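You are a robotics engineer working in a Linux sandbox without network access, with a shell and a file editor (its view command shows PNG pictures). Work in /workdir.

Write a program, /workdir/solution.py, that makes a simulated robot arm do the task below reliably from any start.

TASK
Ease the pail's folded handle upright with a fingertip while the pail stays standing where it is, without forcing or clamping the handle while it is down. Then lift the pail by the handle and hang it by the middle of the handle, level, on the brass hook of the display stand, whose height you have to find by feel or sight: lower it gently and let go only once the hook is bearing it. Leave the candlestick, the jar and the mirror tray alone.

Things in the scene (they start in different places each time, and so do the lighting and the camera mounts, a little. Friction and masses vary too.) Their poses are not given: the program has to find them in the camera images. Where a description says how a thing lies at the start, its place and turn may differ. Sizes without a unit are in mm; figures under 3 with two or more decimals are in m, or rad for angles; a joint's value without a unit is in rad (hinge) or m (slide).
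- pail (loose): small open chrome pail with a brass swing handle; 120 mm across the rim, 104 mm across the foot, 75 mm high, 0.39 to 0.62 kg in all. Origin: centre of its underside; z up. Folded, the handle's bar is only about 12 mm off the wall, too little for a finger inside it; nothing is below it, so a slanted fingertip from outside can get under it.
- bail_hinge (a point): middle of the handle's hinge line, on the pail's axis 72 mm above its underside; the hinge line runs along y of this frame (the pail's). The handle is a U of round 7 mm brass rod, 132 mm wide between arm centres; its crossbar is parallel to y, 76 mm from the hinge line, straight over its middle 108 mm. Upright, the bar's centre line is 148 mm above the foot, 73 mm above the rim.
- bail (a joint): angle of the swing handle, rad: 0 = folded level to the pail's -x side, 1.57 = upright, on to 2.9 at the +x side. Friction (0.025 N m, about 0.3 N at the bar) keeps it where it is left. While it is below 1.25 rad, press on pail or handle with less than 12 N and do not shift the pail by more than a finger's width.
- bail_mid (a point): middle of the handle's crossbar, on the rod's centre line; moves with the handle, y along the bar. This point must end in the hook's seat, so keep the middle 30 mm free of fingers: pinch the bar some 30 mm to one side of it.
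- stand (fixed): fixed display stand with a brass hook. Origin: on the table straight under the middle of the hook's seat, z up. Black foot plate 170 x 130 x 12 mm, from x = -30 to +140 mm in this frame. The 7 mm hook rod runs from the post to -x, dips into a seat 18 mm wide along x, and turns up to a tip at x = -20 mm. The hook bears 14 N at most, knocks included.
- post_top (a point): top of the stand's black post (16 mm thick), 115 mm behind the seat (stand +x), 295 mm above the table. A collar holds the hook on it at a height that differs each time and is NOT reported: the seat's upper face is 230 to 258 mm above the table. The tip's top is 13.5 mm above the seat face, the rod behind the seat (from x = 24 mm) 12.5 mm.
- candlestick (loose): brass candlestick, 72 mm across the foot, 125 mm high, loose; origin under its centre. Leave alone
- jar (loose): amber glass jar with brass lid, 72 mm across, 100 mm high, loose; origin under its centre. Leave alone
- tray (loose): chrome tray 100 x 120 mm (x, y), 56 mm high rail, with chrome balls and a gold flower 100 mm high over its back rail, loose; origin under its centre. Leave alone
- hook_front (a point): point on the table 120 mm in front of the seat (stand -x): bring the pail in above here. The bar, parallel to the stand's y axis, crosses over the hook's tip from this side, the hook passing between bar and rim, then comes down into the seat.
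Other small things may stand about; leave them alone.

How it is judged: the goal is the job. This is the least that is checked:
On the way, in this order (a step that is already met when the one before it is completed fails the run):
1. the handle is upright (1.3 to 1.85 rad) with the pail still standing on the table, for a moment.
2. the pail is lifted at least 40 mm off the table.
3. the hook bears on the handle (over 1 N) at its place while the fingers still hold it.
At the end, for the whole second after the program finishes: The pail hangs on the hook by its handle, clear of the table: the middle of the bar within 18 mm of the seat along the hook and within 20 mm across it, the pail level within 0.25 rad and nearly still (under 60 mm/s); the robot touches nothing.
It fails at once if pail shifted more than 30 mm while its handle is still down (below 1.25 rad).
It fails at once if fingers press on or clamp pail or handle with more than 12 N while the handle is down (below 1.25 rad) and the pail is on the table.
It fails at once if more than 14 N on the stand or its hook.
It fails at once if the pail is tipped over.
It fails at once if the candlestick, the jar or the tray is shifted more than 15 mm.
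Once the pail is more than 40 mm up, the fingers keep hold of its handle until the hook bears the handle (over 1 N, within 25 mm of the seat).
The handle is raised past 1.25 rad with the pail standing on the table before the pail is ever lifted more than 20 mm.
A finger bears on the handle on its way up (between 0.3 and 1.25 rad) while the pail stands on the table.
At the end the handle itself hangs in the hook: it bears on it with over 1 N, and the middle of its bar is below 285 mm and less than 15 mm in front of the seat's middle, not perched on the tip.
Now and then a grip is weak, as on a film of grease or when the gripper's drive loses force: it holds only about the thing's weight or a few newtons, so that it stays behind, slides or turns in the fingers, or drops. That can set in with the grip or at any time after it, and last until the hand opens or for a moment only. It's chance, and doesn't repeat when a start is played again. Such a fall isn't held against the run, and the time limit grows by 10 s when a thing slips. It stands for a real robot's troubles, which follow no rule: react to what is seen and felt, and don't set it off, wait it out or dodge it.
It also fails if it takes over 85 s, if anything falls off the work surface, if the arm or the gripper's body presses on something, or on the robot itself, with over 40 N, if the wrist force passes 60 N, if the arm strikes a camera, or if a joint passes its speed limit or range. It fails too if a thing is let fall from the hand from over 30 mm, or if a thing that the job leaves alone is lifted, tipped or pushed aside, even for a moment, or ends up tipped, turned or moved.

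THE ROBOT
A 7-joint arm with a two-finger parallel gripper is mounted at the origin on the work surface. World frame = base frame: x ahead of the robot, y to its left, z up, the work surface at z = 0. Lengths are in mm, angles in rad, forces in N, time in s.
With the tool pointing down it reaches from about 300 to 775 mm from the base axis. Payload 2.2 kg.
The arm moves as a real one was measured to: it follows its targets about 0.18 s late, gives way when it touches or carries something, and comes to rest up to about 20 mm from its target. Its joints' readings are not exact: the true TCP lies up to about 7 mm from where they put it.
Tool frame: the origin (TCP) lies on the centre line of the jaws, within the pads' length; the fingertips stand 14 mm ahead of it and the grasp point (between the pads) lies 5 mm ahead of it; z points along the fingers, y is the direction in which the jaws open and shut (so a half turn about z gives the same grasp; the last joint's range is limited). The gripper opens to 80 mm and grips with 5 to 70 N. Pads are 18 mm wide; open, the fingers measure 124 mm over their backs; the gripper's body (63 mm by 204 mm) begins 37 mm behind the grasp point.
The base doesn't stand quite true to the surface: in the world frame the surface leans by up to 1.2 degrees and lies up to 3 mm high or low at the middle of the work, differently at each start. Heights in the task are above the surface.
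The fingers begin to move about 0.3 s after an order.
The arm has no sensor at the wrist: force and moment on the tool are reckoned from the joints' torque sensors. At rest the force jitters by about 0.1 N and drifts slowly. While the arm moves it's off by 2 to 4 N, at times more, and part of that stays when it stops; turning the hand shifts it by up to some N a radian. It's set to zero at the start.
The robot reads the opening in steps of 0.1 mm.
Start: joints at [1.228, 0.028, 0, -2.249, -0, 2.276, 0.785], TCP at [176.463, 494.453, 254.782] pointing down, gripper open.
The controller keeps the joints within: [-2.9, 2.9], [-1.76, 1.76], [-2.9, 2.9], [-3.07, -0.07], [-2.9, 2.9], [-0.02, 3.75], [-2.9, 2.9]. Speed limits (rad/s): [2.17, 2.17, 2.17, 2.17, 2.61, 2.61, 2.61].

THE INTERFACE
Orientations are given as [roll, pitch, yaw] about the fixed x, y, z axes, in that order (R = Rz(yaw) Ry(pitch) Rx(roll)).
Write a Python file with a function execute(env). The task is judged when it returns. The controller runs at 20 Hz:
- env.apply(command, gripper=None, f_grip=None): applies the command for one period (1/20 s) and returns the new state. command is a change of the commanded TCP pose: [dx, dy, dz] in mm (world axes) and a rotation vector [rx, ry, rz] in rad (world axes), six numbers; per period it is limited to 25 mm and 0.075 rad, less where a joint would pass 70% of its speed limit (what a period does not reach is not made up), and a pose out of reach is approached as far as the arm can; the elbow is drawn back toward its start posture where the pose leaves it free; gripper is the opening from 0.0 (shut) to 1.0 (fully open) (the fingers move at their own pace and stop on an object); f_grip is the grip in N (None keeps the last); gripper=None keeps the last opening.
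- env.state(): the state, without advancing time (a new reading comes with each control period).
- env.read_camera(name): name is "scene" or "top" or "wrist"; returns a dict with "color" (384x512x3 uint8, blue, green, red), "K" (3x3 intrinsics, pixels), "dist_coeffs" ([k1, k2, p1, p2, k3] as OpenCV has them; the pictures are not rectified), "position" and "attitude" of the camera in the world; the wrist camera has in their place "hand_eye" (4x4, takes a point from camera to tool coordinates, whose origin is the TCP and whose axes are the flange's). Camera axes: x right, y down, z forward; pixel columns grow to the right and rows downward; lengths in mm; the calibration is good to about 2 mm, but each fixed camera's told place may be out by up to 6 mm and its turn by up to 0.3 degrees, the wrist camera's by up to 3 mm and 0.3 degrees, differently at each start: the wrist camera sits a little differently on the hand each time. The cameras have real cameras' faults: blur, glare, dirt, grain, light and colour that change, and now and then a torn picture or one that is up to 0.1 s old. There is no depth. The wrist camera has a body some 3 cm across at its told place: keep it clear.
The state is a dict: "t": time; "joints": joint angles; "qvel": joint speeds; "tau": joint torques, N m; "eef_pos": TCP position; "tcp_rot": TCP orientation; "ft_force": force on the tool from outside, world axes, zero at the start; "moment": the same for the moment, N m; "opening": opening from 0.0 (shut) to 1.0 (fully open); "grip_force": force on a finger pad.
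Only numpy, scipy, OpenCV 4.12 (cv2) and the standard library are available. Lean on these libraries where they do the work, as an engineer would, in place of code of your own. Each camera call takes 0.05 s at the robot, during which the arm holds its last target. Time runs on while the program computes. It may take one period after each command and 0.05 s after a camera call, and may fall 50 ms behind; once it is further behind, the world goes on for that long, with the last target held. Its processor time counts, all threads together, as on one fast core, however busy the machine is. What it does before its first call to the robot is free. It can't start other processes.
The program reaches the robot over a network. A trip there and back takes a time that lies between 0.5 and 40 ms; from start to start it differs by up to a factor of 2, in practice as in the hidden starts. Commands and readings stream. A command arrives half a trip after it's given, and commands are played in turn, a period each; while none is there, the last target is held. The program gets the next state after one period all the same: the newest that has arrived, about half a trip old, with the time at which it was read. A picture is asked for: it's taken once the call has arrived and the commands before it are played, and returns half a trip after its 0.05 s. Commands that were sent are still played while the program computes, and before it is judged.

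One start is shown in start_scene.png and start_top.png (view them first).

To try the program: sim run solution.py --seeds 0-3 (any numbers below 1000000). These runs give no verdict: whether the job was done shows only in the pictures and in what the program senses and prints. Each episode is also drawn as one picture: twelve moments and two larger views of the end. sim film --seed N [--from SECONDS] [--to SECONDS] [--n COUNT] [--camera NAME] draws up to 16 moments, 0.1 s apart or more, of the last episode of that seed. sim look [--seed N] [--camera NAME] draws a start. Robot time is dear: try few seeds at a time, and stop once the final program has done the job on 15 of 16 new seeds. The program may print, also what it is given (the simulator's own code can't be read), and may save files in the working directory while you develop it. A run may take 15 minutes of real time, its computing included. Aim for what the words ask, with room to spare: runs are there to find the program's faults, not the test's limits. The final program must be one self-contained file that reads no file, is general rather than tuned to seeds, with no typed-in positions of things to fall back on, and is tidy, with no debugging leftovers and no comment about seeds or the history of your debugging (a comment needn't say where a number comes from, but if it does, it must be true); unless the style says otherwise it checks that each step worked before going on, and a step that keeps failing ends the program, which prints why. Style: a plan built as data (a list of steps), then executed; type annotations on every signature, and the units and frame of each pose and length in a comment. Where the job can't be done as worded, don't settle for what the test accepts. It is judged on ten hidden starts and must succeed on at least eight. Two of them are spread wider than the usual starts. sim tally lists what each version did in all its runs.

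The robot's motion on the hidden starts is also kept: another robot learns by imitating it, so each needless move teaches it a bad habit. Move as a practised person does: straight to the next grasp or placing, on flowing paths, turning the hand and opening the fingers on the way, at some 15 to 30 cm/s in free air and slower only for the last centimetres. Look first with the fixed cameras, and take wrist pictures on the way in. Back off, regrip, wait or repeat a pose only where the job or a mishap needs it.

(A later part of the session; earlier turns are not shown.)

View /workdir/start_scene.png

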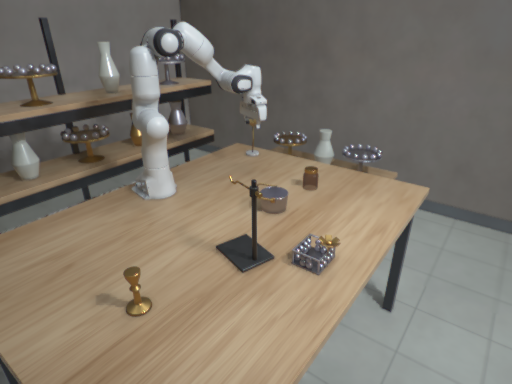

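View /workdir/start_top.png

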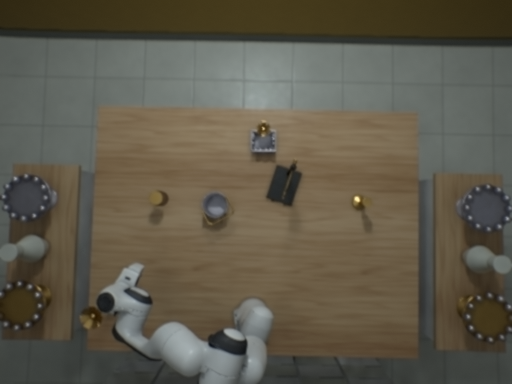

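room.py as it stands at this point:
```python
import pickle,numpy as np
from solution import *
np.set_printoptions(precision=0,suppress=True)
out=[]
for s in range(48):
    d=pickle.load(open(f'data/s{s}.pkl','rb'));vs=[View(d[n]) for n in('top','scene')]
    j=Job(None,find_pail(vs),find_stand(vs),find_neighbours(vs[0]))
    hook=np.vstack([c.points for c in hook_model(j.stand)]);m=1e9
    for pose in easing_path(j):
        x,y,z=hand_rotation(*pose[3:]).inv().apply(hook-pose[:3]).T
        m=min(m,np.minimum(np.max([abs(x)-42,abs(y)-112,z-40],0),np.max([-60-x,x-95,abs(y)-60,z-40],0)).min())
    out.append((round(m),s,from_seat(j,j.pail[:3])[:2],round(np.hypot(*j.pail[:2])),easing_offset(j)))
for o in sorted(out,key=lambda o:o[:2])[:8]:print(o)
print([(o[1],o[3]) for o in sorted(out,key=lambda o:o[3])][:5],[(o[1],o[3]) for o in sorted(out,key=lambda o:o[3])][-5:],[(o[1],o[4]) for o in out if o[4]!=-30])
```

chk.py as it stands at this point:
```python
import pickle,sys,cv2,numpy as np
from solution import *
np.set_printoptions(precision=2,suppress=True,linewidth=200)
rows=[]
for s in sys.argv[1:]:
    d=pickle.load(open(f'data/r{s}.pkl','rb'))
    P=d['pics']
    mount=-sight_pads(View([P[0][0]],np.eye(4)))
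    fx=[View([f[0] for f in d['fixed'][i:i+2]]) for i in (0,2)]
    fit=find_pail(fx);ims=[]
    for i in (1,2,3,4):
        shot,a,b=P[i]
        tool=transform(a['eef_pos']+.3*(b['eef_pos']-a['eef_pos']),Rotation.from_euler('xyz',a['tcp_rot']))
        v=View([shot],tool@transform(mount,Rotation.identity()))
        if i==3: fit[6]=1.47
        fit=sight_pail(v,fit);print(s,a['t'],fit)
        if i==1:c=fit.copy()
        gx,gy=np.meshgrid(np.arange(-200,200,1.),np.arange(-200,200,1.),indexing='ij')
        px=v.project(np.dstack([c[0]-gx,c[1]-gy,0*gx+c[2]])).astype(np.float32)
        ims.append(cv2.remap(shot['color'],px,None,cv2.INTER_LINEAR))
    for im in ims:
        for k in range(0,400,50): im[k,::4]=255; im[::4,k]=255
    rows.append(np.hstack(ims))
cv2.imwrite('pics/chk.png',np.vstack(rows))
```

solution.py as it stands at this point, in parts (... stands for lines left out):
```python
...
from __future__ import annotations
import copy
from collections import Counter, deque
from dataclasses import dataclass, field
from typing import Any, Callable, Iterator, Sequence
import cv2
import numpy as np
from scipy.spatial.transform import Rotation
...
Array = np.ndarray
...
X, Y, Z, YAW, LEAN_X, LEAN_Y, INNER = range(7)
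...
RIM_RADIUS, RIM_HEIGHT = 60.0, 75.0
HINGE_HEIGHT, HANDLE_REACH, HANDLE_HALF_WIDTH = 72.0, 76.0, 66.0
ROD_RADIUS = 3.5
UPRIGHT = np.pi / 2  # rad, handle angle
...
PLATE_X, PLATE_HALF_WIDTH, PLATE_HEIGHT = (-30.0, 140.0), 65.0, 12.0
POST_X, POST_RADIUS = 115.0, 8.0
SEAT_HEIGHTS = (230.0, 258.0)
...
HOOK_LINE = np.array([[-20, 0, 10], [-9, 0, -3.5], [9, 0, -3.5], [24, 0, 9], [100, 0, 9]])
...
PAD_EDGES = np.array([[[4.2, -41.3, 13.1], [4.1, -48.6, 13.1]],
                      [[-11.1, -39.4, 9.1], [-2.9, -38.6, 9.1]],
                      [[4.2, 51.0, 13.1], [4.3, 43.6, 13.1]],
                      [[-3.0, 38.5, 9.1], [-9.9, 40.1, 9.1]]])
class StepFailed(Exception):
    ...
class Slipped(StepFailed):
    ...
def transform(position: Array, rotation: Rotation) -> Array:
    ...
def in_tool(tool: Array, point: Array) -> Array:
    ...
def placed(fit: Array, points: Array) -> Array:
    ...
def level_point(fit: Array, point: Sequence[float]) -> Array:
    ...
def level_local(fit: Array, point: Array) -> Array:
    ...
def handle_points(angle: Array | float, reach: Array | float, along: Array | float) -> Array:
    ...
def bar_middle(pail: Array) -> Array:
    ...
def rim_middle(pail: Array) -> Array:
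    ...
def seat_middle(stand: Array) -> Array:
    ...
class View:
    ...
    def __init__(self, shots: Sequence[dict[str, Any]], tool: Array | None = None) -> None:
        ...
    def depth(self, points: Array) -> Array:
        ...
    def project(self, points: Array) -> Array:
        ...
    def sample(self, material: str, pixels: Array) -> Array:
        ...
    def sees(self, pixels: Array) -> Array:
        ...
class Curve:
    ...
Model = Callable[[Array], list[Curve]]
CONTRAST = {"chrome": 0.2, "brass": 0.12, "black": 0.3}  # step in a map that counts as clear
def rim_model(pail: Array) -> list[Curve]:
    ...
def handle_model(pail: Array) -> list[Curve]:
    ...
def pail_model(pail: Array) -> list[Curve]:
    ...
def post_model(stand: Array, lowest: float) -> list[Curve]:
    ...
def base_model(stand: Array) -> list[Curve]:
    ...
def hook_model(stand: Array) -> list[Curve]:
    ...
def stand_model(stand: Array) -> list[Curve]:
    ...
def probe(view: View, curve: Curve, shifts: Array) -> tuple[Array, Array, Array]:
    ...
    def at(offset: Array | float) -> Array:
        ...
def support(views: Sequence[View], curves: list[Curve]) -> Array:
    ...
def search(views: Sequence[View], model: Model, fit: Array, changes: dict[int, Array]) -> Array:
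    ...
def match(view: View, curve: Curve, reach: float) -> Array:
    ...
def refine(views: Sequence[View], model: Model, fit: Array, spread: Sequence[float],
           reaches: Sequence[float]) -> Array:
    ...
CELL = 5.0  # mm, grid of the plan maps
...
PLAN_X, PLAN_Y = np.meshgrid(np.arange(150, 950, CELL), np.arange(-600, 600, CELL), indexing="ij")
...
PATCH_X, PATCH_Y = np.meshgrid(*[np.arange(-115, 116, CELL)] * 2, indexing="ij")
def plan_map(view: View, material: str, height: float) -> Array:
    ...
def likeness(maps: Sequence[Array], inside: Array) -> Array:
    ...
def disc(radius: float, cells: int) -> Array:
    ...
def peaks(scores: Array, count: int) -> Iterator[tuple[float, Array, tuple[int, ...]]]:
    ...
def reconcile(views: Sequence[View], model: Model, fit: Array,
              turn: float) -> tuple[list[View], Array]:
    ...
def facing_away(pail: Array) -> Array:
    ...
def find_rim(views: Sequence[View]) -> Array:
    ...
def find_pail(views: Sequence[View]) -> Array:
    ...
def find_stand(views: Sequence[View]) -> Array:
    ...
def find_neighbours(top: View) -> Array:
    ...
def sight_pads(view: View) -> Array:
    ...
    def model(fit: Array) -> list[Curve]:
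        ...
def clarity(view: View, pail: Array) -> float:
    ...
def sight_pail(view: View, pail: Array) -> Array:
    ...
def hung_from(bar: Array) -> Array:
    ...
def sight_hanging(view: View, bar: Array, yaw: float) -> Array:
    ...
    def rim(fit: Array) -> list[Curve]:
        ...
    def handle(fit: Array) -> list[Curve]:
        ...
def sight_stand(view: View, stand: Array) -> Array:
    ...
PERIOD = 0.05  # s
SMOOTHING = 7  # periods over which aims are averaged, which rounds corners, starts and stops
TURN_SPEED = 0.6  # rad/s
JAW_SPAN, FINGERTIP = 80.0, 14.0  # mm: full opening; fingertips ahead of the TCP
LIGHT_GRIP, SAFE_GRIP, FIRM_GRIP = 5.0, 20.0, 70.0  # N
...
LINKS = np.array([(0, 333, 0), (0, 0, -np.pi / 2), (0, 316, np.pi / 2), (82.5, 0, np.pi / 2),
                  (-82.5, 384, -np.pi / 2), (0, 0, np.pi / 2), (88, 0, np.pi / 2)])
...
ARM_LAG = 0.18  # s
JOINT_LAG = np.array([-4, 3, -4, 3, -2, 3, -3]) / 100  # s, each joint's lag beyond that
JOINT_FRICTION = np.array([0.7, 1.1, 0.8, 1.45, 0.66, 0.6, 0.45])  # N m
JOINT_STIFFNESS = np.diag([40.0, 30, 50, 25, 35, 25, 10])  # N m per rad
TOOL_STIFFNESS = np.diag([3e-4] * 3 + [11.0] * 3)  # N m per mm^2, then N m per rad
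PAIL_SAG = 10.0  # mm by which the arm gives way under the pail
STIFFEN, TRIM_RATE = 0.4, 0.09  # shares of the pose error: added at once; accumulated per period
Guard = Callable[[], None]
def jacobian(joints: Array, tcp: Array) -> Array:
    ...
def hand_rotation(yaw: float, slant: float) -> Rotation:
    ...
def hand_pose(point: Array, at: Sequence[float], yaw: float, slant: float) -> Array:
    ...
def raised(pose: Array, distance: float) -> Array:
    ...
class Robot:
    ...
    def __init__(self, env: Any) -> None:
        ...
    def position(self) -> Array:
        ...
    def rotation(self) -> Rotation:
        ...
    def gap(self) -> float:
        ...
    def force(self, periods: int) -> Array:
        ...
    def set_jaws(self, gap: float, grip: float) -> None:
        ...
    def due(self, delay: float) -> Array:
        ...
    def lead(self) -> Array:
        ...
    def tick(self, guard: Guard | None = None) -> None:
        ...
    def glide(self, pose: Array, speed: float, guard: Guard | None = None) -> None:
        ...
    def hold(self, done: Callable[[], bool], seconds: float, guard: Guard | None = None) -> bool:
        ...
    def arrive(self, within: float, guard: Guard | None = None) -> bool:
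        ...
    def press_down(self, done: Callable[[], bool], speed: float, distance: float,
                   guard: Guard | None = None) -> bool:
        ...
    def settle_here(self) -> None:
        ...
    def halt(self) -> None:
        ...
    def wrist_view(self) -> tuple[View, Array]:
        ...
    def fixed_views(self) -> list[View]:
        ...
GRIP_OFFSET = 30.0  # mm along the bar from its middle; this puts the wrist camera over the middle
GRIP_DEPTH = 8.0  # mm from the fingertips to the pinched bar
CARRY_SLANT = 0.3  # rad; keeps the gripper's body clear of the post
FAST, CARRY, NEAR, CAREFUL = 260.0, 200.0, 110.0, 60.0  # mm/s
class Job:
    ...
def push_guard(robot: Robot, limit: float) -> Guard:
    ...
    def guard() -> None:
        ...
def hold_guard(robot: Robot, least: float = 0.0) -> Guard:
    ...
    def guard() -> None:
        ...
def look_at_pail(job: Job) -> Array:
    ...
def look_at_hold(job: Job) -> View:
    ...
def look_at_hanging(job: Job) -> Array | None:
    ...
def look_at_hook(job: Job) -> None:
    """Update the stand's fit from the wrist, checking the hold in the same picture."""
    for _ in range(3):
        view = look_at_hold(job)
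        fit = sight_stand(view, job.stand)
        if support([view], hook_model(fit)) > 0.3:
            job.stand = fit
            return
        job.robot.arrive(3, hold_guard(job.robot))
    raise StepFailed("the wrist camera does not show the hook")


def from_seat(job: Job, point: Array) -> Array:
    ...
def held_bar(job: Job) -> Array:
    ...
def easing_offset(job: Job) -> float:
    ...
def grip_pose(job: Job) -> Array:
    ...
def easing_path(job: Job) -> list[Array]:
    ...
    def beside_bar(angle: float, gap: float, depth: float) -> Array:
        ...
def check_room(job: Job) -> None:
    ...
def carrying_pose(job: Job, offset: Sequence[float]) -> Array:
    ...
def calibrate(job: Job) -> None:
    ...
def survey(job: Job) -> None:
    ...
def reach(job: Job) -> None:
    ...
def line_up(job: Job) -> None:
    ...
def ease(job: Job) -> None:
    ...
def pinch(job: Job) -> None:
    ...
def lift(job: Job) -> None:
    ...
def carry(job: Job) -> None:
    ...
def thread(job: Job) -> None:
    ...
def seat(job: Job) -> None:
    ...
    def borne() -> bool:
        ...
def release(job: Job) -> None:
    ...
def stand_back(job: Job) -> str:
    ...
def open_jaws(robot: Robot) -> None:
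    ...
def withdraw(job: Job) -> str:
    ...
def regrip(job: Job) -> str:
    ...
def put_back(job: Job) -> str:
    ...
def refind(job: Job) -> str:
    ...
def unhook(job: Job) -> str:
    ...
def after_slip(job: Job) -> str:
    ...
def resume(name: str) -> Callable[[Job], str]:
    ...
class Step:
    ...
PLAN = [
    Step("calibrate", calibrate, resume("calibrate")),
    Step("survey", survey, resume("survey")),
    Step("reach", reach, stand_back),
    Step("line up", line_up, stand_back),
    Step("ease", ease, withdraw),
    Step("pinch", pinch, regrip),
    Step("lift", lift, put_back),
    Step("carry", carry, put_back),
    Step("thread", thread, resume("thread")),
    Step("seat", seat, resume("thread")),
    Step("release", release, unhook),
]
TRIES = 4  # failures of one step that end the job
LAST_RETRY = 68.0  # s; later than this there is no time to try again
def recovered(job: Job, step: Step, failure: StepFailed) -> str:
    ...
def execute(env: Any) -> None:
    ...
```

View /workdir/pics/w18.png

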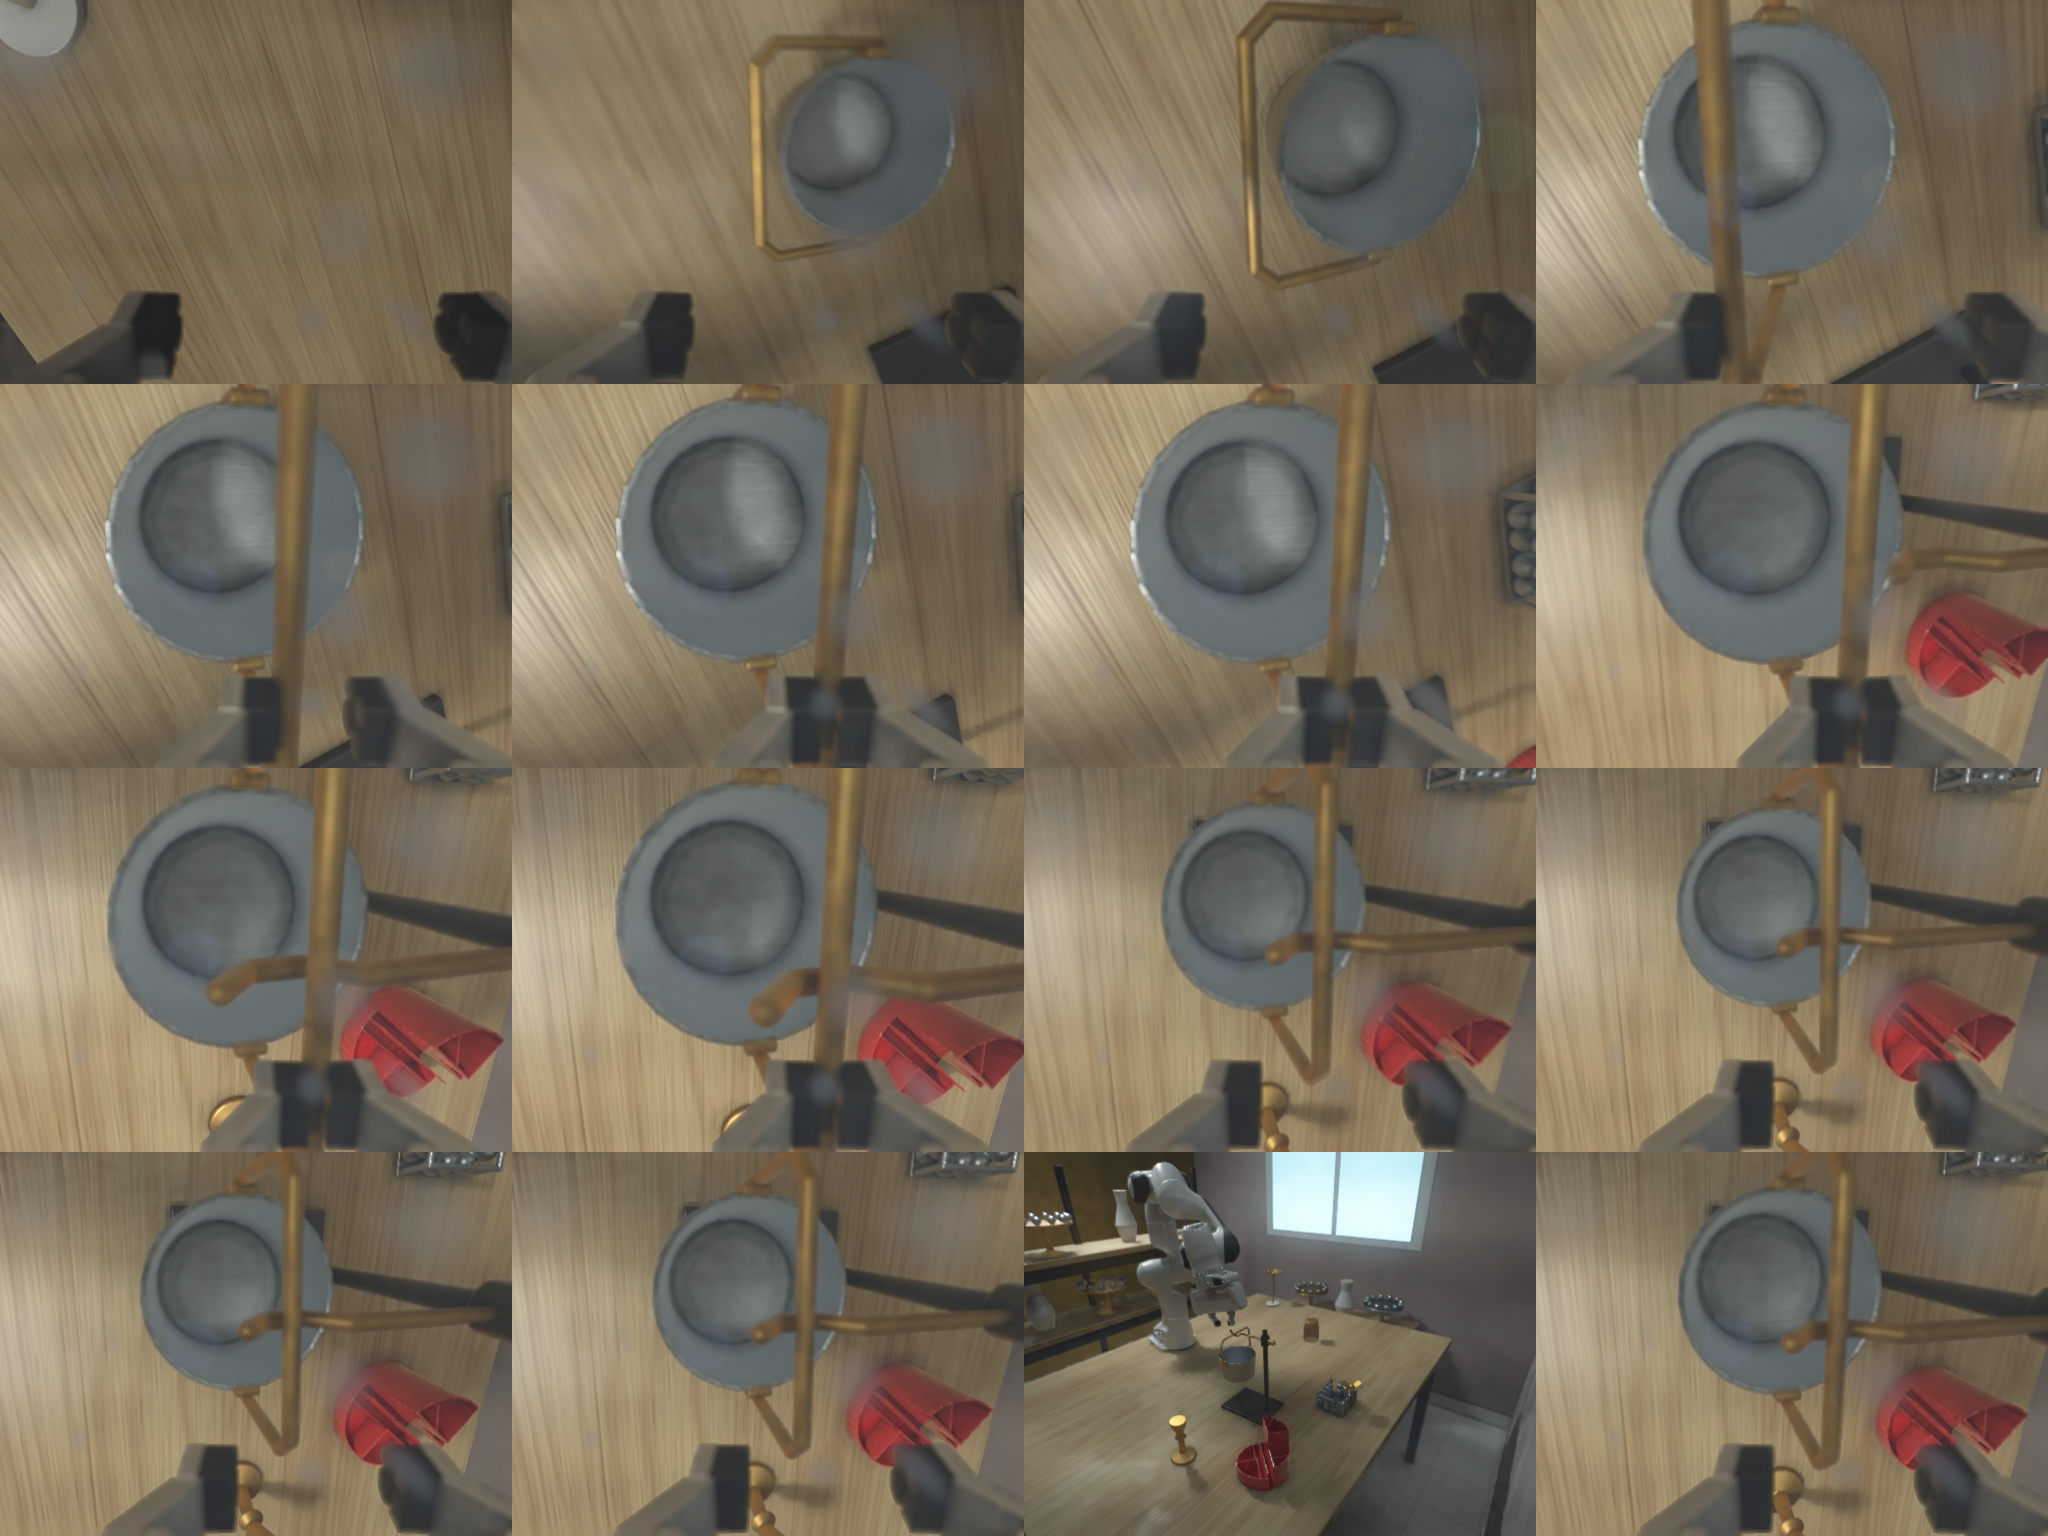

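```bash
cd /workdir && cat > marg.py <<'E'
import pickle,numpy as np,solution as S
from solution import *
np.set_printoptions(precision=2,suppress=True,linewidth=200,floatmode='fixed')
R=[]
for s in range(48):
    d=pickle.load(open(f'data/s{s}.pkl','rb'));vs=[View(d[n][:2]) for n in('top','scene')]
    maps=[plan_map(v,"chrome",RIM_HEIGHT) for v in vs];pk=[p[0] for p in peaks(likeness(maps,disc(60,16)),2)]
    st=find_stand(vs);sh,_=reconcile(vs,base_model,st,.2)
    v=View(d['wrist'][:1],np.eye(4));m=sight_pads(v)
    ps=support([v],[Curve(placed(np.r_[m,0,0,0,0],np.linspace(*e,8)),'black') for e in PAD_EDGES])
    R.append(pk+[support(sh,stand_model(st)),ps,np.linalg.norm(m)])
R=np.array(R);print('rim1 rim2 stand pads |mount|');print(np.sort(R,0)[[0,1,2,24,-3,-2,-1]])
for s in list(range(4,22)):
    d=pickle.load(open(f'data/r{s}.pkl','rb'));P=d['pics']
    mount=-sight_pads(View([P[0][0]],np.eye(4)))
    st=find_stand([View([f[0] for f in d['fixed'][i:i+2]]) for i in (0,2)]);out=''
    for shot,a,b in P[-8:-5]:
        tool=transform(a['eef_pos']+.3*(b['eef_pos']-a['eef_pos']),Rotation.from_euler('xyz',a['tcp_rot']))
        v=View([shot],tool@transform(mount,Rotation.identity()));st=sight_stand(v,st)
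        bad=st+[0,45,0,0,0,0,0];bad=sight_stand(v,bad)
        out+=' | %s %.2f bad %.2f'%(np.array([support([v],[c]) for c in hook_model(st)+post_model(st,120)]),support([v],hook_model(st)),support([v],hook_model(bad)) if np.linalg.norm(bad[:2]-st[:2])>8 else -1)
    print(s,out)
E
OMP_NUM_THREADS=1 python3 marg.py
```

```text
Traceback (most recent call last):
  File "/workdir/marg.py", line 9, in <module>
    v=View(d['wrist'][:1],np.eye(4));m=sight_pads(v)
           ~^^^^^^^^^
KeyError: 'wrist'
```

```bash
cd /workdir && sed -i "s/    v=View(d\['wrist'\]\[:1\],np.eye(4));m=sight_pads(v)/    w=d['wrist'][:1] if 'wrist' in d else [pickle.load(open(f'data\/r{4+s%18}.pkl','rb'))['pics'][0][0]];v=View(w,np.eye(4));m=sight_pads(v)/" marg.py; OMP_NUM_THREADS=1 python3 marg.py
```

```text
rim1 rim2 stand pads |mount|
[[0.72 0.38 0.50 0.79 0.95]
 [0.76 0.39 0.50 0.84 0.96]
 [0.77 0.40 0.50 0.91 0.96]
 [0.91 0.46 0.62 0.93 2.24]
 [0.94 0.54 0.74 0.96 3.24]
 [0.94 0.55 0.76 0.96 3.25]
 [0.95 0.61 0.76 0.96 3.25]]
4  | [ 0.67  0.98  1.00  0.07 -0.02] 0.53 bad 0.25 | [1.00 1.00 0.66 0.91 0.05] 0.90 bad 0.07 | [1.00 0.67 0.98 0.48 0.09] 0.72 bad 0.05
5  | [0.69 0.89 0.93 0.18 0.85] 0.55 bad 0.18 | [1.00 1.00 0.55 0.80 0.82] 0.84 bad 0.03 | [1.00 0.62 0.96 0.38 0.90] 0.66 bad 0.01
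6  | [0.66 0.78 0.86 0.00 0.50] 0.44 bad 0.09 | [0.99 0.99 0.59 0.56 0.78] 0.74 bad 0.08 | [1.00 0.54 0.81 0.25 0.68] 0.56 bad 0.05
7  | [0.44 0.87 0.89 0.21 0.76] 0.51 bad 0.18 | [1.00 1.00 0.59 0.64 0.75] 0.77 bad 0.03 | [0.99 0.64 0.93 0.42 0.91] 0.67 bad 0.12
8  | [0.61 0.94 1.00 0.28 0.19] 0.60 bad 0.13 | [1.00 1.00 0.57 0.72 0.28] 0.80 bad 0.05 | [1.00 0.57 0.96 0.40 0.19] 0.66 bad 0.07
9  | [0.37 0.70 0.82 0.18 0.89] 0.43 bad 0.11 | [0.98 0.99 0.39 0.69 0.79] 0.75 bad 0.10 | [0.93 0.61 0.54 0.35 0.94] 0.55 bad 0.14
10  | [0.66 0.94 0.99 0.36 0.53] 0.64 bad 0.14 | [1.00 1.00 0.59 0.92 0.73] 0.89 bad 0.07 | [1.00 0.61 0.97 0.49 0.67] 0.71 bad 0.09
11  | [0.66 0.89 0.96 0.20 0.73] 0.56 bad 0.16 | [1.00 0.98 0.52 0.84 0.87] 0.84 bad 0.04 | [1.00 0.57 0.97 0.43 0.86] 0.67 bad 0.05
12  | [0.69 0.79 0.94 0.26 0.92] 0.57 bad 0.16 | [1.00 1.00 0.60 0.72 0.80] 0.81 bad 0.04 | [1.00 0.67 0.93 0.37 0.91] 0.66 bad 0.08
13  | [0.39 0.85 0.91 0.12 0.85] 0.46 bad 0.14 | [1.00 1.00 0.60 0.71 0.85] 0.80 bad 0.09 | [1.00 0.58 0.95 0.37 0.92] 0.65 bad 0.04
14  | [0.64 0.88 0.57 0.10 0.73] 0.44 bad 0.19 | [1.00 1.00 0.52 0.77 0.91] 0.81 bad -0.00 | [1.00 0.56 0.96 0.40 0.88] 0.66 bad 0.06
15  | [0.76 0.93 0.97 0.26 0.75] 0.62 bad 0.05 | [1.00 1.00 0.58 0.81 0.87] 0.84 bad 0.10 | [0.99 0.20 0.98 0.47 0.85] 0.62 bad 0.05
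16  | [0.45 0.83 0.92 0.25 0.79] 0.52 bad 0.12 | [0.99 1.00 0.63 0.79 0.91] 0.84 bad 0.03 | [1.00 0.58 0.91 0.45 0.92] 0.67 bad 0.15
17  | [0.79 0.91 0.96 0.12 0.75] 0.56 bad 0.11 | [1.00 1.00 0.54 0.73 0.88] 0.80 bad 0.11 | [1.00 0.56 0.95 0.33 0.86] 0.63 bad 0.06
18  | [0.51 0.41 0.62 0.08 0.69] 0.33 bad 0.22 | [0.99 0.98 0.29 0.38 0.69] 0.60 bad 0.09 | [0.99 0.30 0.00 0.16 0.82] 0.33 bad 0.12
19  | [0.58 0.79 0.89 0.17 0.80] 0.50 bad -0.02 | [1.00 1.00 0.60 0.71 0.92] 0.80 bad -0.01 | [1.00 0.56 0.89 0.36 0.93] 0.63 bad -0.01
20  | [0.28 0.90 0.94 0.19 0.37] 0.48 bad -0.05 | [1.00 1.00 0.61 0.79 0.40] 0.84 bad 0.05 | [1.00 0.58 0.96 0.38 0.45] 0.65 bad 0.11
21  | [0.59 0.90 0.96 0.07 0.63] 0.49 bad 0.08 | [1.00 1.00 0.61 0.82 0.86] 0.85 bad 0.09 | [1.00 0.62 0.97 0.48 0.84] 0.70 bad 0.00
```

```bash
cd /workdir && python3 - <<'E'
q=open('part2.py').read()
a="        if support([view], hook_model(fit)) > 0.3:\n"
assert a in q
q=q.replace(a,"        if support([view], hook_model(fit)[:3]) > 0.25:  # the shank fades against warm wood\n")
open('part2.py','w').write(q)
E
cat part1.py part2.py > solution.py
cat > room.py <<'E'
import pickle,numpy as np,cv2
from solution import *
np.set_printoptions(precision=0,suppress=True)
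out=[];im=np.full((900,1300,3),255,np.uint8);px=lambda p:(int(650-p[1]),int(1000-p[0]))
for s in range(48):
    d=pickle.load(open(f'data/s{s}.pkl','rb'));vs=[View(d[n]) for n in('top','scene')]
    j=Job(None,find_pail(vs),find_stand(vs),find_neighbours(vs[0]));j.bar=np.array([30,0,5.])
    a=grip_pose(j)+[0,0,55,0,0];bar=lambda p:p[:3]+hand_rotation(*p[3:]).apply(j.bar)
    x,y,_=from_seat(j,bar(a));b=carrying_pose(j,(min(x,-115),np.clip(y,-100,100),36))
    W=[a,a+[.35,.35,.8,.35,0]*(b-a),b,carrying_pose(j,(-95,0,38)),carrying_pose(j,(0,0,30))]
    P=np.array([bar(p) for u,v in zip(W,W[1:]) for p in np.linspace(u,v,20)])
    for n in j.neighbours:
        if np.hypot(*(n-j.pail[:2]))<103:continue
        h=np.hypot(*(P[:,:2]-n).T);k=h.argmin();out.append((round(h[k]),s,'bottom',round(P[k,2]-148),n));cv2.circle(im,px(n),6,(0,140,255),-1)
    cv2.polylines(im,[np.array([px(p) for p in P])],False,(200,200,200));cv2.circle(im,px(j.pail),6,(255,0,0),-1);cv2.circle(im,px(j.stand),6,(0,0,0),-1)
for o in sorted(out,key=lambda o:o[:2])[:10]:print(o)
cv2.imwrite('pics/chk.png',im)
E
python3 room.py; cat mock.py
```

View /workdir/pics/chk.png

```text
(110, 6, 'bottom', 127, array([490., 410.]))
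(111, 44, 'bottom', 56, array([ 615., -395.]))
(114, 42, 'bottom', 56, array([ 585., -410.]))
(116, 17, 'bottom', 138, array([475., 435.]))
(127, 9, 'bottom', 56, array([565., 460.]))
(138, 45, 'bottom', 56, array([ 555., -430.]))
(140, 21, 'bottom', 127, array([600., 430.]))
(144, 12, 'bottom', 141, array([ 550., -395.]))
(146, 24, 'bottom', 135, array([ 505., -440.]))
(147, 17, 'bottom', 56, array([ 595., -405.]))
import fitik as F, numpy as np, types, sys
from scipy.spatial.transform import Rotation as Rot
class Mock:
    def __init__(s,rng):
        s.q=F.Q0.copy();s.v=np.zeros(7);s.qc=s.q.copy();s.t=0;s.hist=[(-1,s.qc)];s.gap=1.;s.gq=[1.]*6
        s.f=np.array([.7,1.1,.8,1.45,.66,.6,.45])*rng.uniform(.7,1.3,7);s.g=rng.normal(0,.4,7)*[0,1,.5,.5,.3,.3,0];s.dl=rng.uniform(.015,.05);s.qs=[];s.lost=0
    def run(s,T):
        J=F.jac(s.q)[1];A=J[:3].T@J[:3];B=J[3:].T@J[3:]
        K=300*A+11*B+np.diag([40,30,50,25,35,25,10.]);D=44*A+2.1*B+np.diag([4.5,7,4,5.7,5,2.8,1.5]);Mi=np.linalg.inv(4.7*A+np.diag([.25,.3,.2,.2,.1,.1,.08]));md=1/np.diag(Mi);h=.005
        fr=getattr(s,'fr',np.zeros(7))
        for _ in range(int(round(T/h))):
            s.t+=h;qc=next(q for t,q in s.hist[::-1] if t<=s.t-s.dl)
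            v=s.v+h*Mi@(K@(qc-s.q)+s.g-D@s.v)
            for k in range(5):fr=np.clip(fr-.6*md*(v+h*Mi@fr)/h,-s.f,s.f)
            s.v=v+h*Mi@fr;s.q=s.q+s.v*h
        s.fr=fr
    def apply(s,d,g=None,f=None):
        p=F.fk(s.qc,F.L)[0][:3,3]+d[:3];s.qc=F.ctl(s.qc,d,.02,1,.02,np.array([0,0,1,0,1,0,0]),3);s.lost+=np.linalg.norm(F.fk(s.qc,F.L)[0][:3,3]-p)
        s.hist=s.hist[-5:]+[(s.t,s.qc)];s.run(.05);s.gq=s.gq[1:]+[g];s.gap+=np.clip(max(s.gq[0],7/80)-s.gap,-.06,.06);s.qs.append(s.q);return s.state()
    def state(s):
        T=F.fk(s.q,F.L)[0]
        return dict(t=s.t,joints=s.q,qvel=s.v,eef_pos=T[:3,3],tcp_rot=Rot.from_matrix(T[:3,:3]).as_euler('xyz'),ft_force=np.zeros(3),moment=np.zeros(3),opening=s.gap,grip_force=70 if s.gap<.1 else 0)
def trial(a):
    seed,over,steps=a
    S=types.ModuleType('S');sys.modules['S']=S;exec(open('part1.py').read()+open('part2.py').read(),S.__dict__);S.__dict__.update(over);S.print=lambda *a:0
    rng=np.random.default_rng(seed);env=Mock(rng);sg=rng.choice([-1,1])
    while 1:
        p=np.array([rng.uniform(410,710),sg*rng.uniform(60,350),0,rng.uniform(-.7,.7),0,0,rng.uniform(0,.3)]);st=np.array([rng.uniform(450,640),-sg*rng.uniform(70,350),0,rng.uniform(-.35,.35),0,0,rng.uniform(230,258)])
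        if 470<np.hypot(*p[:2])<740 and abs(p[1]-st[1])>220:break
    job=S.Job(S.Robot(env));job.pail=p.copy();job.stand=st;R=job.robot
    def look(j,rough=False):
        env.run(.07+.1*rough);R.state=env.state();return S.transform(R.state['eef_pos'],R.rotation)
    S.look_at_pail=look;S.check_hold=S.look_at_hook=look
    tk=R.tick;out={};cur=[]
    def t(g=None):tk(g);cur.append(np.r_[R.error,R.state['t']])
    R.tick=t
    for n in steps:
        cur.clear()
        try:getattr(S,n)(job)
        except S.StepFailed as e:out['fail']=(n,str(e));break
        out[n]=np.array(cur)
    Q=np.array(env.qs);out.update(p=p,st=st,lost=env.lost,lim=np.minimum(Q-F.LO,F.HI-Q).min(),vmax=abs(np.diff(Q,axis=0)).max()*20,t=env.t)
    return out
if __name__=='__main__':
    from multiprocessing import Pool
    np.set_printoptions(precision=2,suppress=True,linewidth=200)
    P=Pool(4)
    for o in eval(sys.argv[1]):
        O=P.map(trial,[(i,o,['reach','ease']) for i in range(20)]);O=[x for x in O if 'ease' in x]
        print(o,len(O),'ease max',np.mean([abs(x['ease'][8:,:3]).max(0) for x in O],0),np.max([abs(x['ease'][8:,:3]).max(0) for x in O],0),'reach',np.mean([abs(x['reach'][:,:3]).max(0) for x in O],0))
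```

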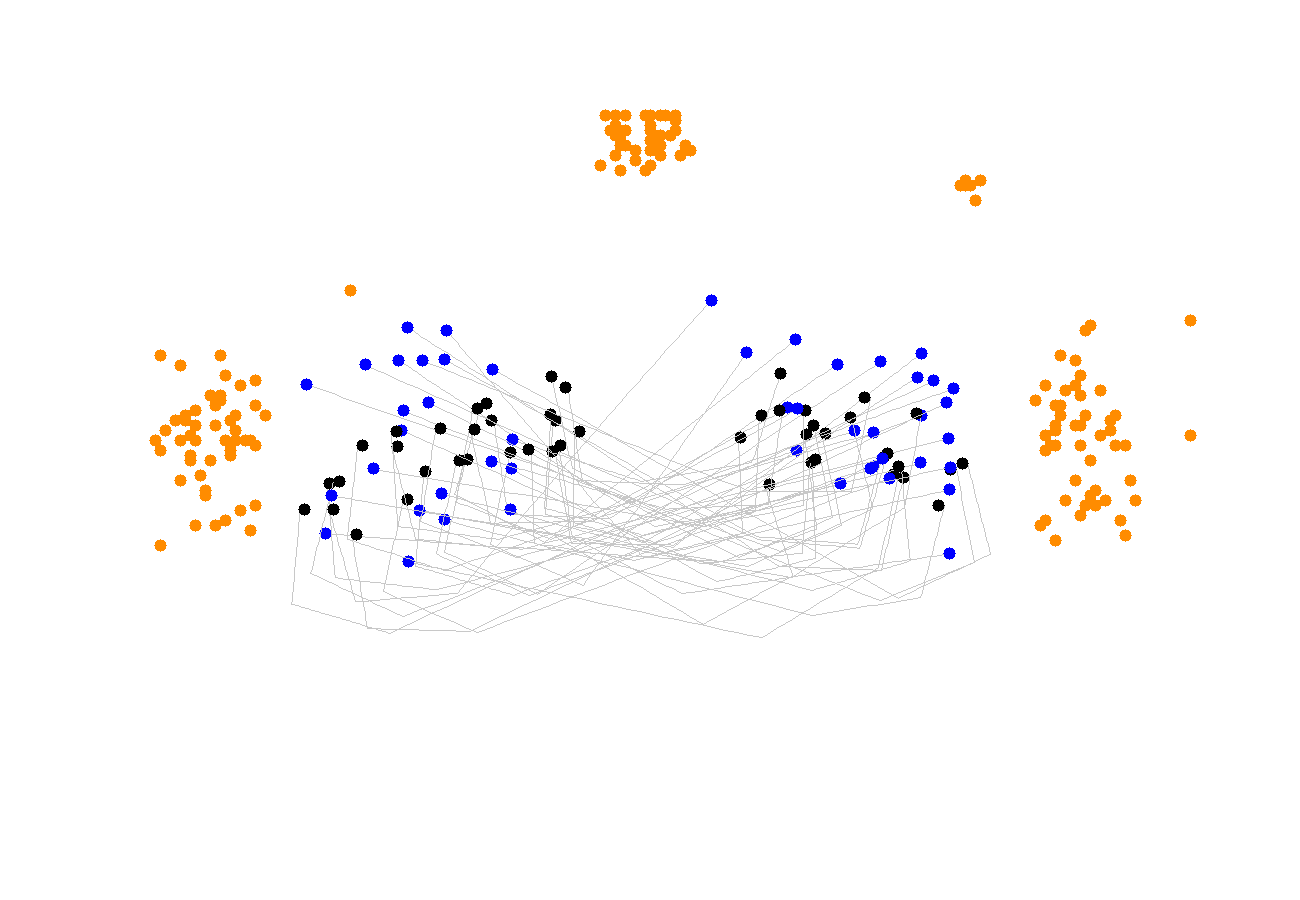

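```bash
cd /workdir && cat > wide.py <<'E'
from mock import *
def trial(seed):
    S=types.ModuleType('S');sys.modules['S']=S;exec(open('part1.py').read()+open('part2.py').read(),S.__dict__)
    rng=np.random.default_rng(seed);env=Mock(rng);sg=rng.choice([-1,1])
    while 1:
        p=np.array([rng.uniform(380,740),sg*rng.uniform(30,390),0,rng.uniform(-1.,1.),0,0,rng.uniform(0,.4)]);st=np.array([rng.uniform(420,670),-sg*rng.uniform(30,390),0,rng.uniform(-.5,.5),0,0,rng.uniform(230,258)])
        l=S.level_local(st,p[:3])
        if 450<np.hypot(*p[:2])<760 and 450<np.hypot(*st[:2])<700 and abs(l[1])>180:break
    job=S.Job(S.Robot(env));job.pail=p.copy();job.stand=st;R=job.robot;name=['']
    def look(j):
        env.run(.07);R.state=env.state()
        if name[0]=='ease':j.pail[6]=1.5
        if name[0]=='pinch':j.pail[6]=1.57
        return S.transform(R.state['eef_pos'],R.rotation)
    S.look_at_pail=S.look_at_hold=S.look_at_hook=look
    hook=np.vstack([c.points for c in S.hook_model(st)]+[S.placed(st,np.linspace([115,0,0],[115,0,295],30))])
    tk=R.tick;out=dict(seed=seed,clear=(1e9,''),err=0)
    def t(g=None):
        tk(g);x,y,z=R.rotation.inv().apply(hook-R.position).T
        box=lambda *a:np.linalg.norm(np.maximum(a,0),axis=0).min()
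        c=min(box(abs(x)-32,abs(y)-102,z+32),box(abs(x-60)-18,abs(y)-18,z+25),box(np.hypot(x,y)-60,z+100))
        out['clear']=min(out['clear'],(round(c),name[0]))
        if name[0]=='ease':out['err']=max(out['err'],abs(R.error[:3]).max())
    R.tick=t
    for n in 'check_room reach line_up ease pinch lift carry thread'.split():
        name[0]=n
        try:getattr(S,n)(job)
        except S.StepFailed as e:out['fail']=(n,str(e));break
    Q=np.array(env.qs or [F.Q0]*2);out.update(p=p[[0,1,3]],st=st[[0,1,3]],l=l[:2],lost=env.lost,lim=np.minimum(Q-F.LO,F.HI-Q).min(),vmax=abs(np.diff(Q,axis=0)).max()*20)
    return out
if __name__=='__main__':
    from multiprocessing import Pool
    np.set_printoptions(precision=1,suppress=True,linewidth=200)
    O=Pool(4).map(trial,range(120))
    f=lambda o:print({k:(round(float(v),2) if isinstance(v,float) else v) for k,v in o.items()})
    print('fail');[f(o) for o in O if 'fail' in o]
    for k,sgn in (('clear',1),('lim',1),('vmax',-1),('err',-1)):
        print(k);[f(o) for o in sorted(O,key=lambda o:o[k] if sgn>0 else -o[k])[:4]]
E
time OMP_NUM_THREADS=1 python3 wide.py | sed 's/array//g'
```

```text
fail
clear
{'seed': 18, 'clear': (38, 'thread'), 'err': 1.62, 'p': ([ 645.7, -272.1,    0.3]), 'st': ([451.6, 255.4,   0.3]), 'l': ([  36.8, -560.9]), 'lost': 0.01, 'lim': 0.22, 'vmax': 1.26}
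{'seed': 21, 'clear': (38, 'thread'), 'err': 1.28, 'p': ([459.8, -96.5,   0.9]), 'st': ([530.3, 266.2,  -0.1]), 'l': ([ -48.8, -366.3]), 'lost': 0.04, 'lim': 0.19, 'vmax': 2.26}
{'seed': 55, 'clear': (38, 'thread'), 'err': 2.18, 'p': ([ 592. , -212.8,    1. ]), 'st': ([527.9, 218.3,  -0.4]), 'l': ([ 242.5, -362.1]), 'lost': 0.01, 'lim': 0.16, 'vmax': 1.36}
{'seed': 64, 'clear': (38, 'thread'), 'err': 1.81, 'p': ([ 561.8, -312.3,    0.4]), 'st': ([561.8, 313. ,   0.3]), 'l': ([-202. , -591.8]), 'lost': 0.01, 'lim': 0.34, 'vmax': 1.27}
lim
{'seed': 7, 'clear': (41, 'thread'), 'err': 2.23, 'p': ([476.3, 346.9,   0. ]), 'st': ([ 579.9, -297. ,   -0.4]), 'l': ([-350.9,  549.8]), 'lost': 15.07, 'lim': 0.03, 'vmax': 1.09}
{'seed': 2, 'clear': (40, 'thread'), 'err': 4.48, 'p': ([ 494.5, -362.7,   -0.1]), 'st': ([446.8,  67.6,  -0.3]), 'l': ([ 172. , -397.4]), 'lost': 18.76, 'lim': 0.04, 'vmax': 2.59}
{'seed': 24, 'clear': (41, 'thread'), 'err': 2.31, 'p': ([ 399.5, -287.7,    0.5]), 'st': ([536.4, 193.9,   0.4]), 'l': ([-319.3, -385.5]), 'lost': 0.09, 'lim': 0.07, 'vmax': 2.51}
{'seed': 9, 'clear': (40, 'thread'), 'err': 1.77, 'p': ([ 493.6, -283.9,   -0.4]), 'st': ([489.9, 311.7,   0.5]), 'l': ([-275.9, -527.9]), 'lost': 1.09, 'lim': 0.08, 'vmax': 1.86}
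vmax
{'seed': 2, 'clear': (40, 'thread'), 'err': 4.48, 'p': ([ 494.5, -362.7,   -0.1]), 'st': ([446.8,  67.6,  -0.3]), 'l': ([ 172. , -397.4]), 'lost': 18.76, 'lim': 0.04, 'vmax': 2.59}
{'seed': 103, 'clear': (40, 'thread'), 'err': 2.67, 'p': ([ 472.4, -195.4,    0.3]), 'st': ([452.1, 271.4,  -0.2]), 'l': ([ 121.6, -451.1]), 'lost': 2.77, 'lim': 0.15, 'vmax': 2.54}
{'seed': 24, 'clear': (41, 'thread'), 'err': 2.31, 'p': ([ 399.5, -287.7,    0.5]), 'st': ([536.4, 193.9,   0.4]), 'l': ([-319.3, -385.5]), 'lost': 0.09, 'lim': 0.07, 'vmax': 2.51}
{'seed': 21, 'clear': (38, 'thread'), 'err': 1.28, 'p': ([459.8, -96.5,   0.9]), 'st': ([530.3, 266.2,  -0.1]), 'l': ([ -48.8, -366.3]), 'lost': 0.04, 'lim': 0.19, 'vmax': 2.26}
err
{'seed': 54, 'clear': (40, 'thread'), 'err': 5.23, 'p': ([ 484.3, -253.1,    0.9]), 'st': ([488.3,  44.6,  -0.5]), 'l': ([ 131. , -267.4]), 'lost': 27.54, 'lim': 0.11, 'vmax': 1.55}
{'seed': 2, 'clear': (40, 'thread'), 'err': 4.48, 'p': ([ 494.5, -362.7,   -0.1]), 'st': ([446.8,  67.6,  -0.3]), 'l': ([ 172. , -397.4]), 'lost': 18.76, 'lim': 0.04, 'vmax': 2.59}
{'seed': 43, 'clear': (40, 'thread'), 'err': 4.42, 'p': ([ 491.2, -372.6,    0.7]), 'st': ([541.4, 370.2,   0.1]), 'l': ([-119.1, -735. ]), 'lost': 0.01, 'lim': 0.13, 'vmax': 1.3}
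{'seed': 1, 'clear': (41, 'thread'), 'err': 4.09, 'p': ([ 428.3, -175.1,   -0.6]), 'st': ([607.6, 130.9,  -0. ]), 'l': ([-174.8, -308.7]), 'lost': 0.06, 'lim': 0.24, 'vmax': 1.38}

real	0m19.314s
user	1m9.488s
sys	0m0.170s
```

```bash
cd /workdir && cat fitik.py | head -50; python3 - <<'E'
s=open('wide.py').read()
s=s.replace("        if name[0]=='ease':out['err']","        N.append(name[0])\n        if name[0]=='ease':out['err']").replace("name=['']","name=[''];N=[]")
s=s.replace("    return out\n","""    V=abs(np.diff(Q,axis=0))*20/[2.17,2.17,2.17,2.17,2.61,2.61,2.61];i,j=np.unravel_index(V.argmax(),V.shape);out['vmax']=V.max();out['vw']=(N[i],int(i),int(j+1),Q[i])
    M=np.minimum(Q-F.LO,F.HI-Q);i,j=np.unravel_index(M.argmin(),M.shape);out['lw']=(N[i],int(i),int(j+1),Q[i]);out['Q']=Q
    return out
""").replace("for k,v in o.items()}","for k,v in o.items() if k not in('Q','l','clear')}").replace("[:4]]","[:7]]").replace("(('clear',1),('lim',1),('vmax',-1),('err',-1))","(('lim',1),('vmax',-1))")
s+="    print(np.percentile([o['vmax'] for o in O],[50,75,90,95])*100,min(o['clear'] for o in O),np.percentile([o['err'] for o in O],[50,90,100]));import pickle;pickle.dump(O,open('data/wide.pkl','wb'))\n"
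open('wide.py','w').write(s)
E
OMP_NUM_THREADS=1 python3 wide.py | sed 's/array//g'
```

```text
from kin import *
import pickle
from scipy.optimize import least_squares
np.set_printoptions(precision=3,suppress=True,linewidth=200)
VM=np.array([2.17]*4+[2.61]*3)*.7*.05
LO=np.array([-2.9,-1.76,-2.9,-3.07,-2.9,-.02,-2.9]);HI=np.array([2.9,1.76,2.9,-.07,2.9,3.75,2.9])
L=98.6
def jac(q):
    T,fr=fk(q,L);F=np.array(fr)
    return T,np.vstack([np.cross(F[:,:3,2],T[:3,3]-F[:,:3,3]).T/1000,F[:,:3,2].T])
def ctl(q,d,lam,w,k,mask,its=3):
    T,J=jac(q);p=T[:3,3]+d[:3];R=Rot.from_rotvec(d[3:]).as_matrix()@T[:3,:3];q1=q.copy();W=np.array([1,1,1,w,w,w])
    for i in range(its):
        if i:T,J=jac(q1)
        E=R@T[:3,:3].T
        e=np.r_[(p-T[:3,3])/1000,.5*np.array([E[2,1]-E[1,2],E[0,2]-E[2,0],E[1,0]-E[0,1]])]*W;J=J*W[:,None]
        q1=q1+J.T@np.linalg.solve(J@J.T+lam**2*np.eye(6),e)
        if i==0:
            n=np.linalg.svd(J)[2][-1];q1+=n*(n@(k*mask*(Q0-q)))
        q1=q1.clip(LO,HI)
    dq=q1-q;return q+dq/max(1,(abs(dq)/VM).max())
if __name__=='__main__':
    D=[pickle.load(open(f'data/e{s}.pkl','rb'))['log'] for s in(0,1,20)]
    s=D[0][0][2];print(fk(s['joints'],103.4)[0][:3,3]-s['eef_pos'])
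    s=D[0][100][2];print(fk(s['joints'],103.4)[0][:3,3]-s['eef_pos'])
    # null-space drift at rest: compare with candidate laws
    for lg in D:
        for i in (88,125,172,238,273,308,350):
            if i+4>=len(lg):continue
            q=lg[i][2]['joints'];dq=(lg[i+3][2]['joints']-lg[i-3][2]['joints'])/6
            n=np.linalg.svd(jac(q)[1])[2][-1];n*=np.sign(n[2])
            print(i,q,'%.4f'%(n@dq),n*(Q0-q),'%.3f'%(n@(Q0-q)))
fail
lim
{'seed': 7, 'err': 2.23, 'p': ([476.3, 346.9,   0. ]), 'st': ([ 579.9, -297. ,   -0.4]), 'lost': 15.07, 'lim': 0.03, 'vmax': 0.42, 'vw': ('reach', 29, 6, ([ 0.9, -0. , -0.2, -2.4, -0.2,  2.5,  0.1])), 'lw': ('carry', 169, 4, ([ 0.1, -1. , -0.4, -3. , -0.5,  2.3, -0.3]))}
{'seed': 2, 'err': 4.48, 'p': ([ 494.5, -362.7,   -0.1]), 'st': ([446.8,  67.6,  -0.3]), 'lost': 18.76, 'lim': 0.04, 'vmax': 1.0, 'vw': ('reach', 77, 1, ([ 0.3,  0.2, -1. , -2.3,  0.4,  2.5, -1.8])), 'lw': ('carry', 217, 4, ([-0.3, -1. ,  0.3, -3. ,  0.2,  2.4, -0.7]))}
{'seed': 24, 'err': 2.31, 'p': ([ 399.5, -287.7,    0.5]), 'st': ([536.4, 193.9,   0.4]), 'lost': 0.09, 'lim': 0.07, 'vmax': 0.96, 'vw': ('reach', 77, 5, ([ 0.4, -0. , -1.2, -2.4,  0.2,  2.5, -2.2])), 'lw': ('carry', 215, 4, ([-0.3, -0.9,  0.1, -3. ,  0.4,  2.3, -1.7]))}
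{'seed': 9, 'err': 1.77, 'p': ([ 493.6, -283.9,   -0.4]), 'st': ([489.9, 311.7,   0.5]), 'lost': 1.09, 'lim': 0.08, 'vmax': 0.71, 'vw': ('reach', 70, 5, ([ 0.3, -0.1, -0.9, -2.5, -0.1,  2.6, -0.9])), 'lw': ('carry', 209, 4, ([ 0.1, -0.9,  0.1, -3. ,  0.2,  2.4, -1.2]))}
{'seed': 47, 'err': 2.35, 'p': ([ 491.7, -287.2,    0.8]), 'st': ([572.5,  52.1,   0.1]), 'lost': 0.47, 'lim': 0.08, 'vmax': 0.66, 'vw': ('reach', 65, 7, ([ 0.6, -0.1, -1.1, -2.4, -0. ,  2.4, -1.8])), 'lw': ('ease', 105, 7, ([-0.3,  0.5, -0.4, -2. ,  0.8,  2.4, -2.8]))}
{'seed': 58, 'err': 2.08, 'p': ([438.3, 333.6,  -0.7]), 'st': ([ 429.1, -170.9,   -0.1]), 'lost': 0.0, 'lim': 0.09, 'vmax': 0.37, 'vw': ('carry', 185, 2, ([ 0.2, -0.6, -0.8, -2.8, -0.6,  2.5, -0.7])), 'lw': ('carry', 165, 4, ([ 0.3, -0.9, -0.6, -3. , -0.7,  2.4, -0.3]))}
{'seed': 54, 'err': 5.23, 'p': ([ 484.3, -253.1,    0.9]), 'st': ([488.3,  44.6,  -0.5]), 'lost': 27.54, 'lim': 0.11, 'vmax': 0.72, 'vw': ('reach', 67, 3, ([ 0.9, -0.2, -1.5, -2.3, -0.2,  2.3, -2. ])), 'lw': ('carry', 214, 4, ([ 0.1, -0.8, -0.2, -3. , -0.4,  2.4, -0.1]))}
vmax
{'seed': 2, 'err': 4.48, 'p': ([ 494.5, -362.7,   -0.1]), 'st': ([446.8,  67.6,  -0.3]), 'lost': 18.76, 'lim': 0.04, 'vmax': 1.0, 'vw': ('reach', 77, 1, ([ 0.3,  0.2, -1. , -2.3,  0.4,  2.5, -1.8])), 'lw': ('carry', 217, 4, ([-0.3, -1. ,  0.3, -3. ,  0.2,  2.4, -0.7]))}
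{'seed': 103, 'err': 2.67, 'p': ([ 472.4, -195.4,    0.3]), 'st': ([452.1, 271.4,  -0.2]), 'lost': 2.77, 'lim': 0.15, 'vmax': 0.97, 'vw': ('reach', 66, 5, ([ 0.5, -0.2, -1.1, -2.5, -0.1,  2.6, -1.5])), 'lw': ('carry', 206, 4, ([-0.1, -0.8,  0.4, -2.9,  0.3,  2.5, -0.6]))}
{'seed': 24, 'err': 2.31, 'p': ([ 399.5, -287.7,    0.5]), 'st': ([536.4, 193.9,   0.4]), 'lost': 0.09, 'lim': 0.07, 'vmax': 0.96, 'vw': ('reach', 77, 5, ([ 0.4, -0. , -1.2, -2.4,  0.2,  2.5, -2.2])), 'lw': ('carry', 215, 4, ([-0.3, -0.9,  0.1, -3. ,  0.4,  2.3, -1.7]))}
{'seed': 21, 'err': 1.28, 'p': ([459.8, -96.5,   0.9]), 'st': ([530.3, 266.2,  -0.1]), 'lost': 0.04, 'lim': 0.19, 'vmax': 0.86, 'vw': ('reach', 63, 5, ([ 0.6, -0.1, -1. , -2.5,  0. ,  2.5, -2.1])), 'lw': ('ease', 97, 7, ([ 0.2,  0.3, -0.5, -2.4,  0.8,  2.7, -2.7]))}
{'seed': 13, 'err': 3.06, 'p': ([566.4,  72.1,   0.6]), 'st': ([ 482.1, -309.6,    0.5]), 'lost': 0.01, 'lim': 0.44, 'vmax': 0.79, 'vw': ('reach', 53, 7, ([ 0.7,  0. , -0.7, -2.4,  0.2,  2.6, -1.6])), 'lw': ('reach', 32, 4, ([ 0.9, -0.3, -0.4, -2.6, -0.2,  2.4, -0.3]))}
{'seed': 52, 'err': 1.09, 'p': ([556.2, 177.2,   0.5]), 'st': ([ 544.6, -340.5,   -0.1]), 'lost': 0.01, 'lim': 0.5, 'vmax': 0.78, 'vw': ('reach', 46, 7, ([ 0.7,  0. , -0.5, -2.5,  0.1,  2.7, -1.2])), 'lw': ('reach', 30, 4, ([ 0.9, -0.2, -0.4, -2.6, -0.1,  2.5, -0.3]))}
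{'seed': 96, 'err': 2.85, 'p': ([ 486. , -262.3,   -0.3]), 'st': ([485.1, 213.8,   0.1]), 'lost': 0.08, 'lim': 0.23, 'vmax': 0.73, 'vw': ('reach', 68, 5, ([ 0.3, -0.2, -0.9, -2.5, -0.2,  2.6, -1. ])), 'lw': ('carry', 200, 4, ([-0. , -0.5,  0.2, -2.8,  0.1,  2.6, -0.9]))}
[51.8 57.8 68.3 73.3] (38, 'thread') [2.1 3.2 5.2]
```

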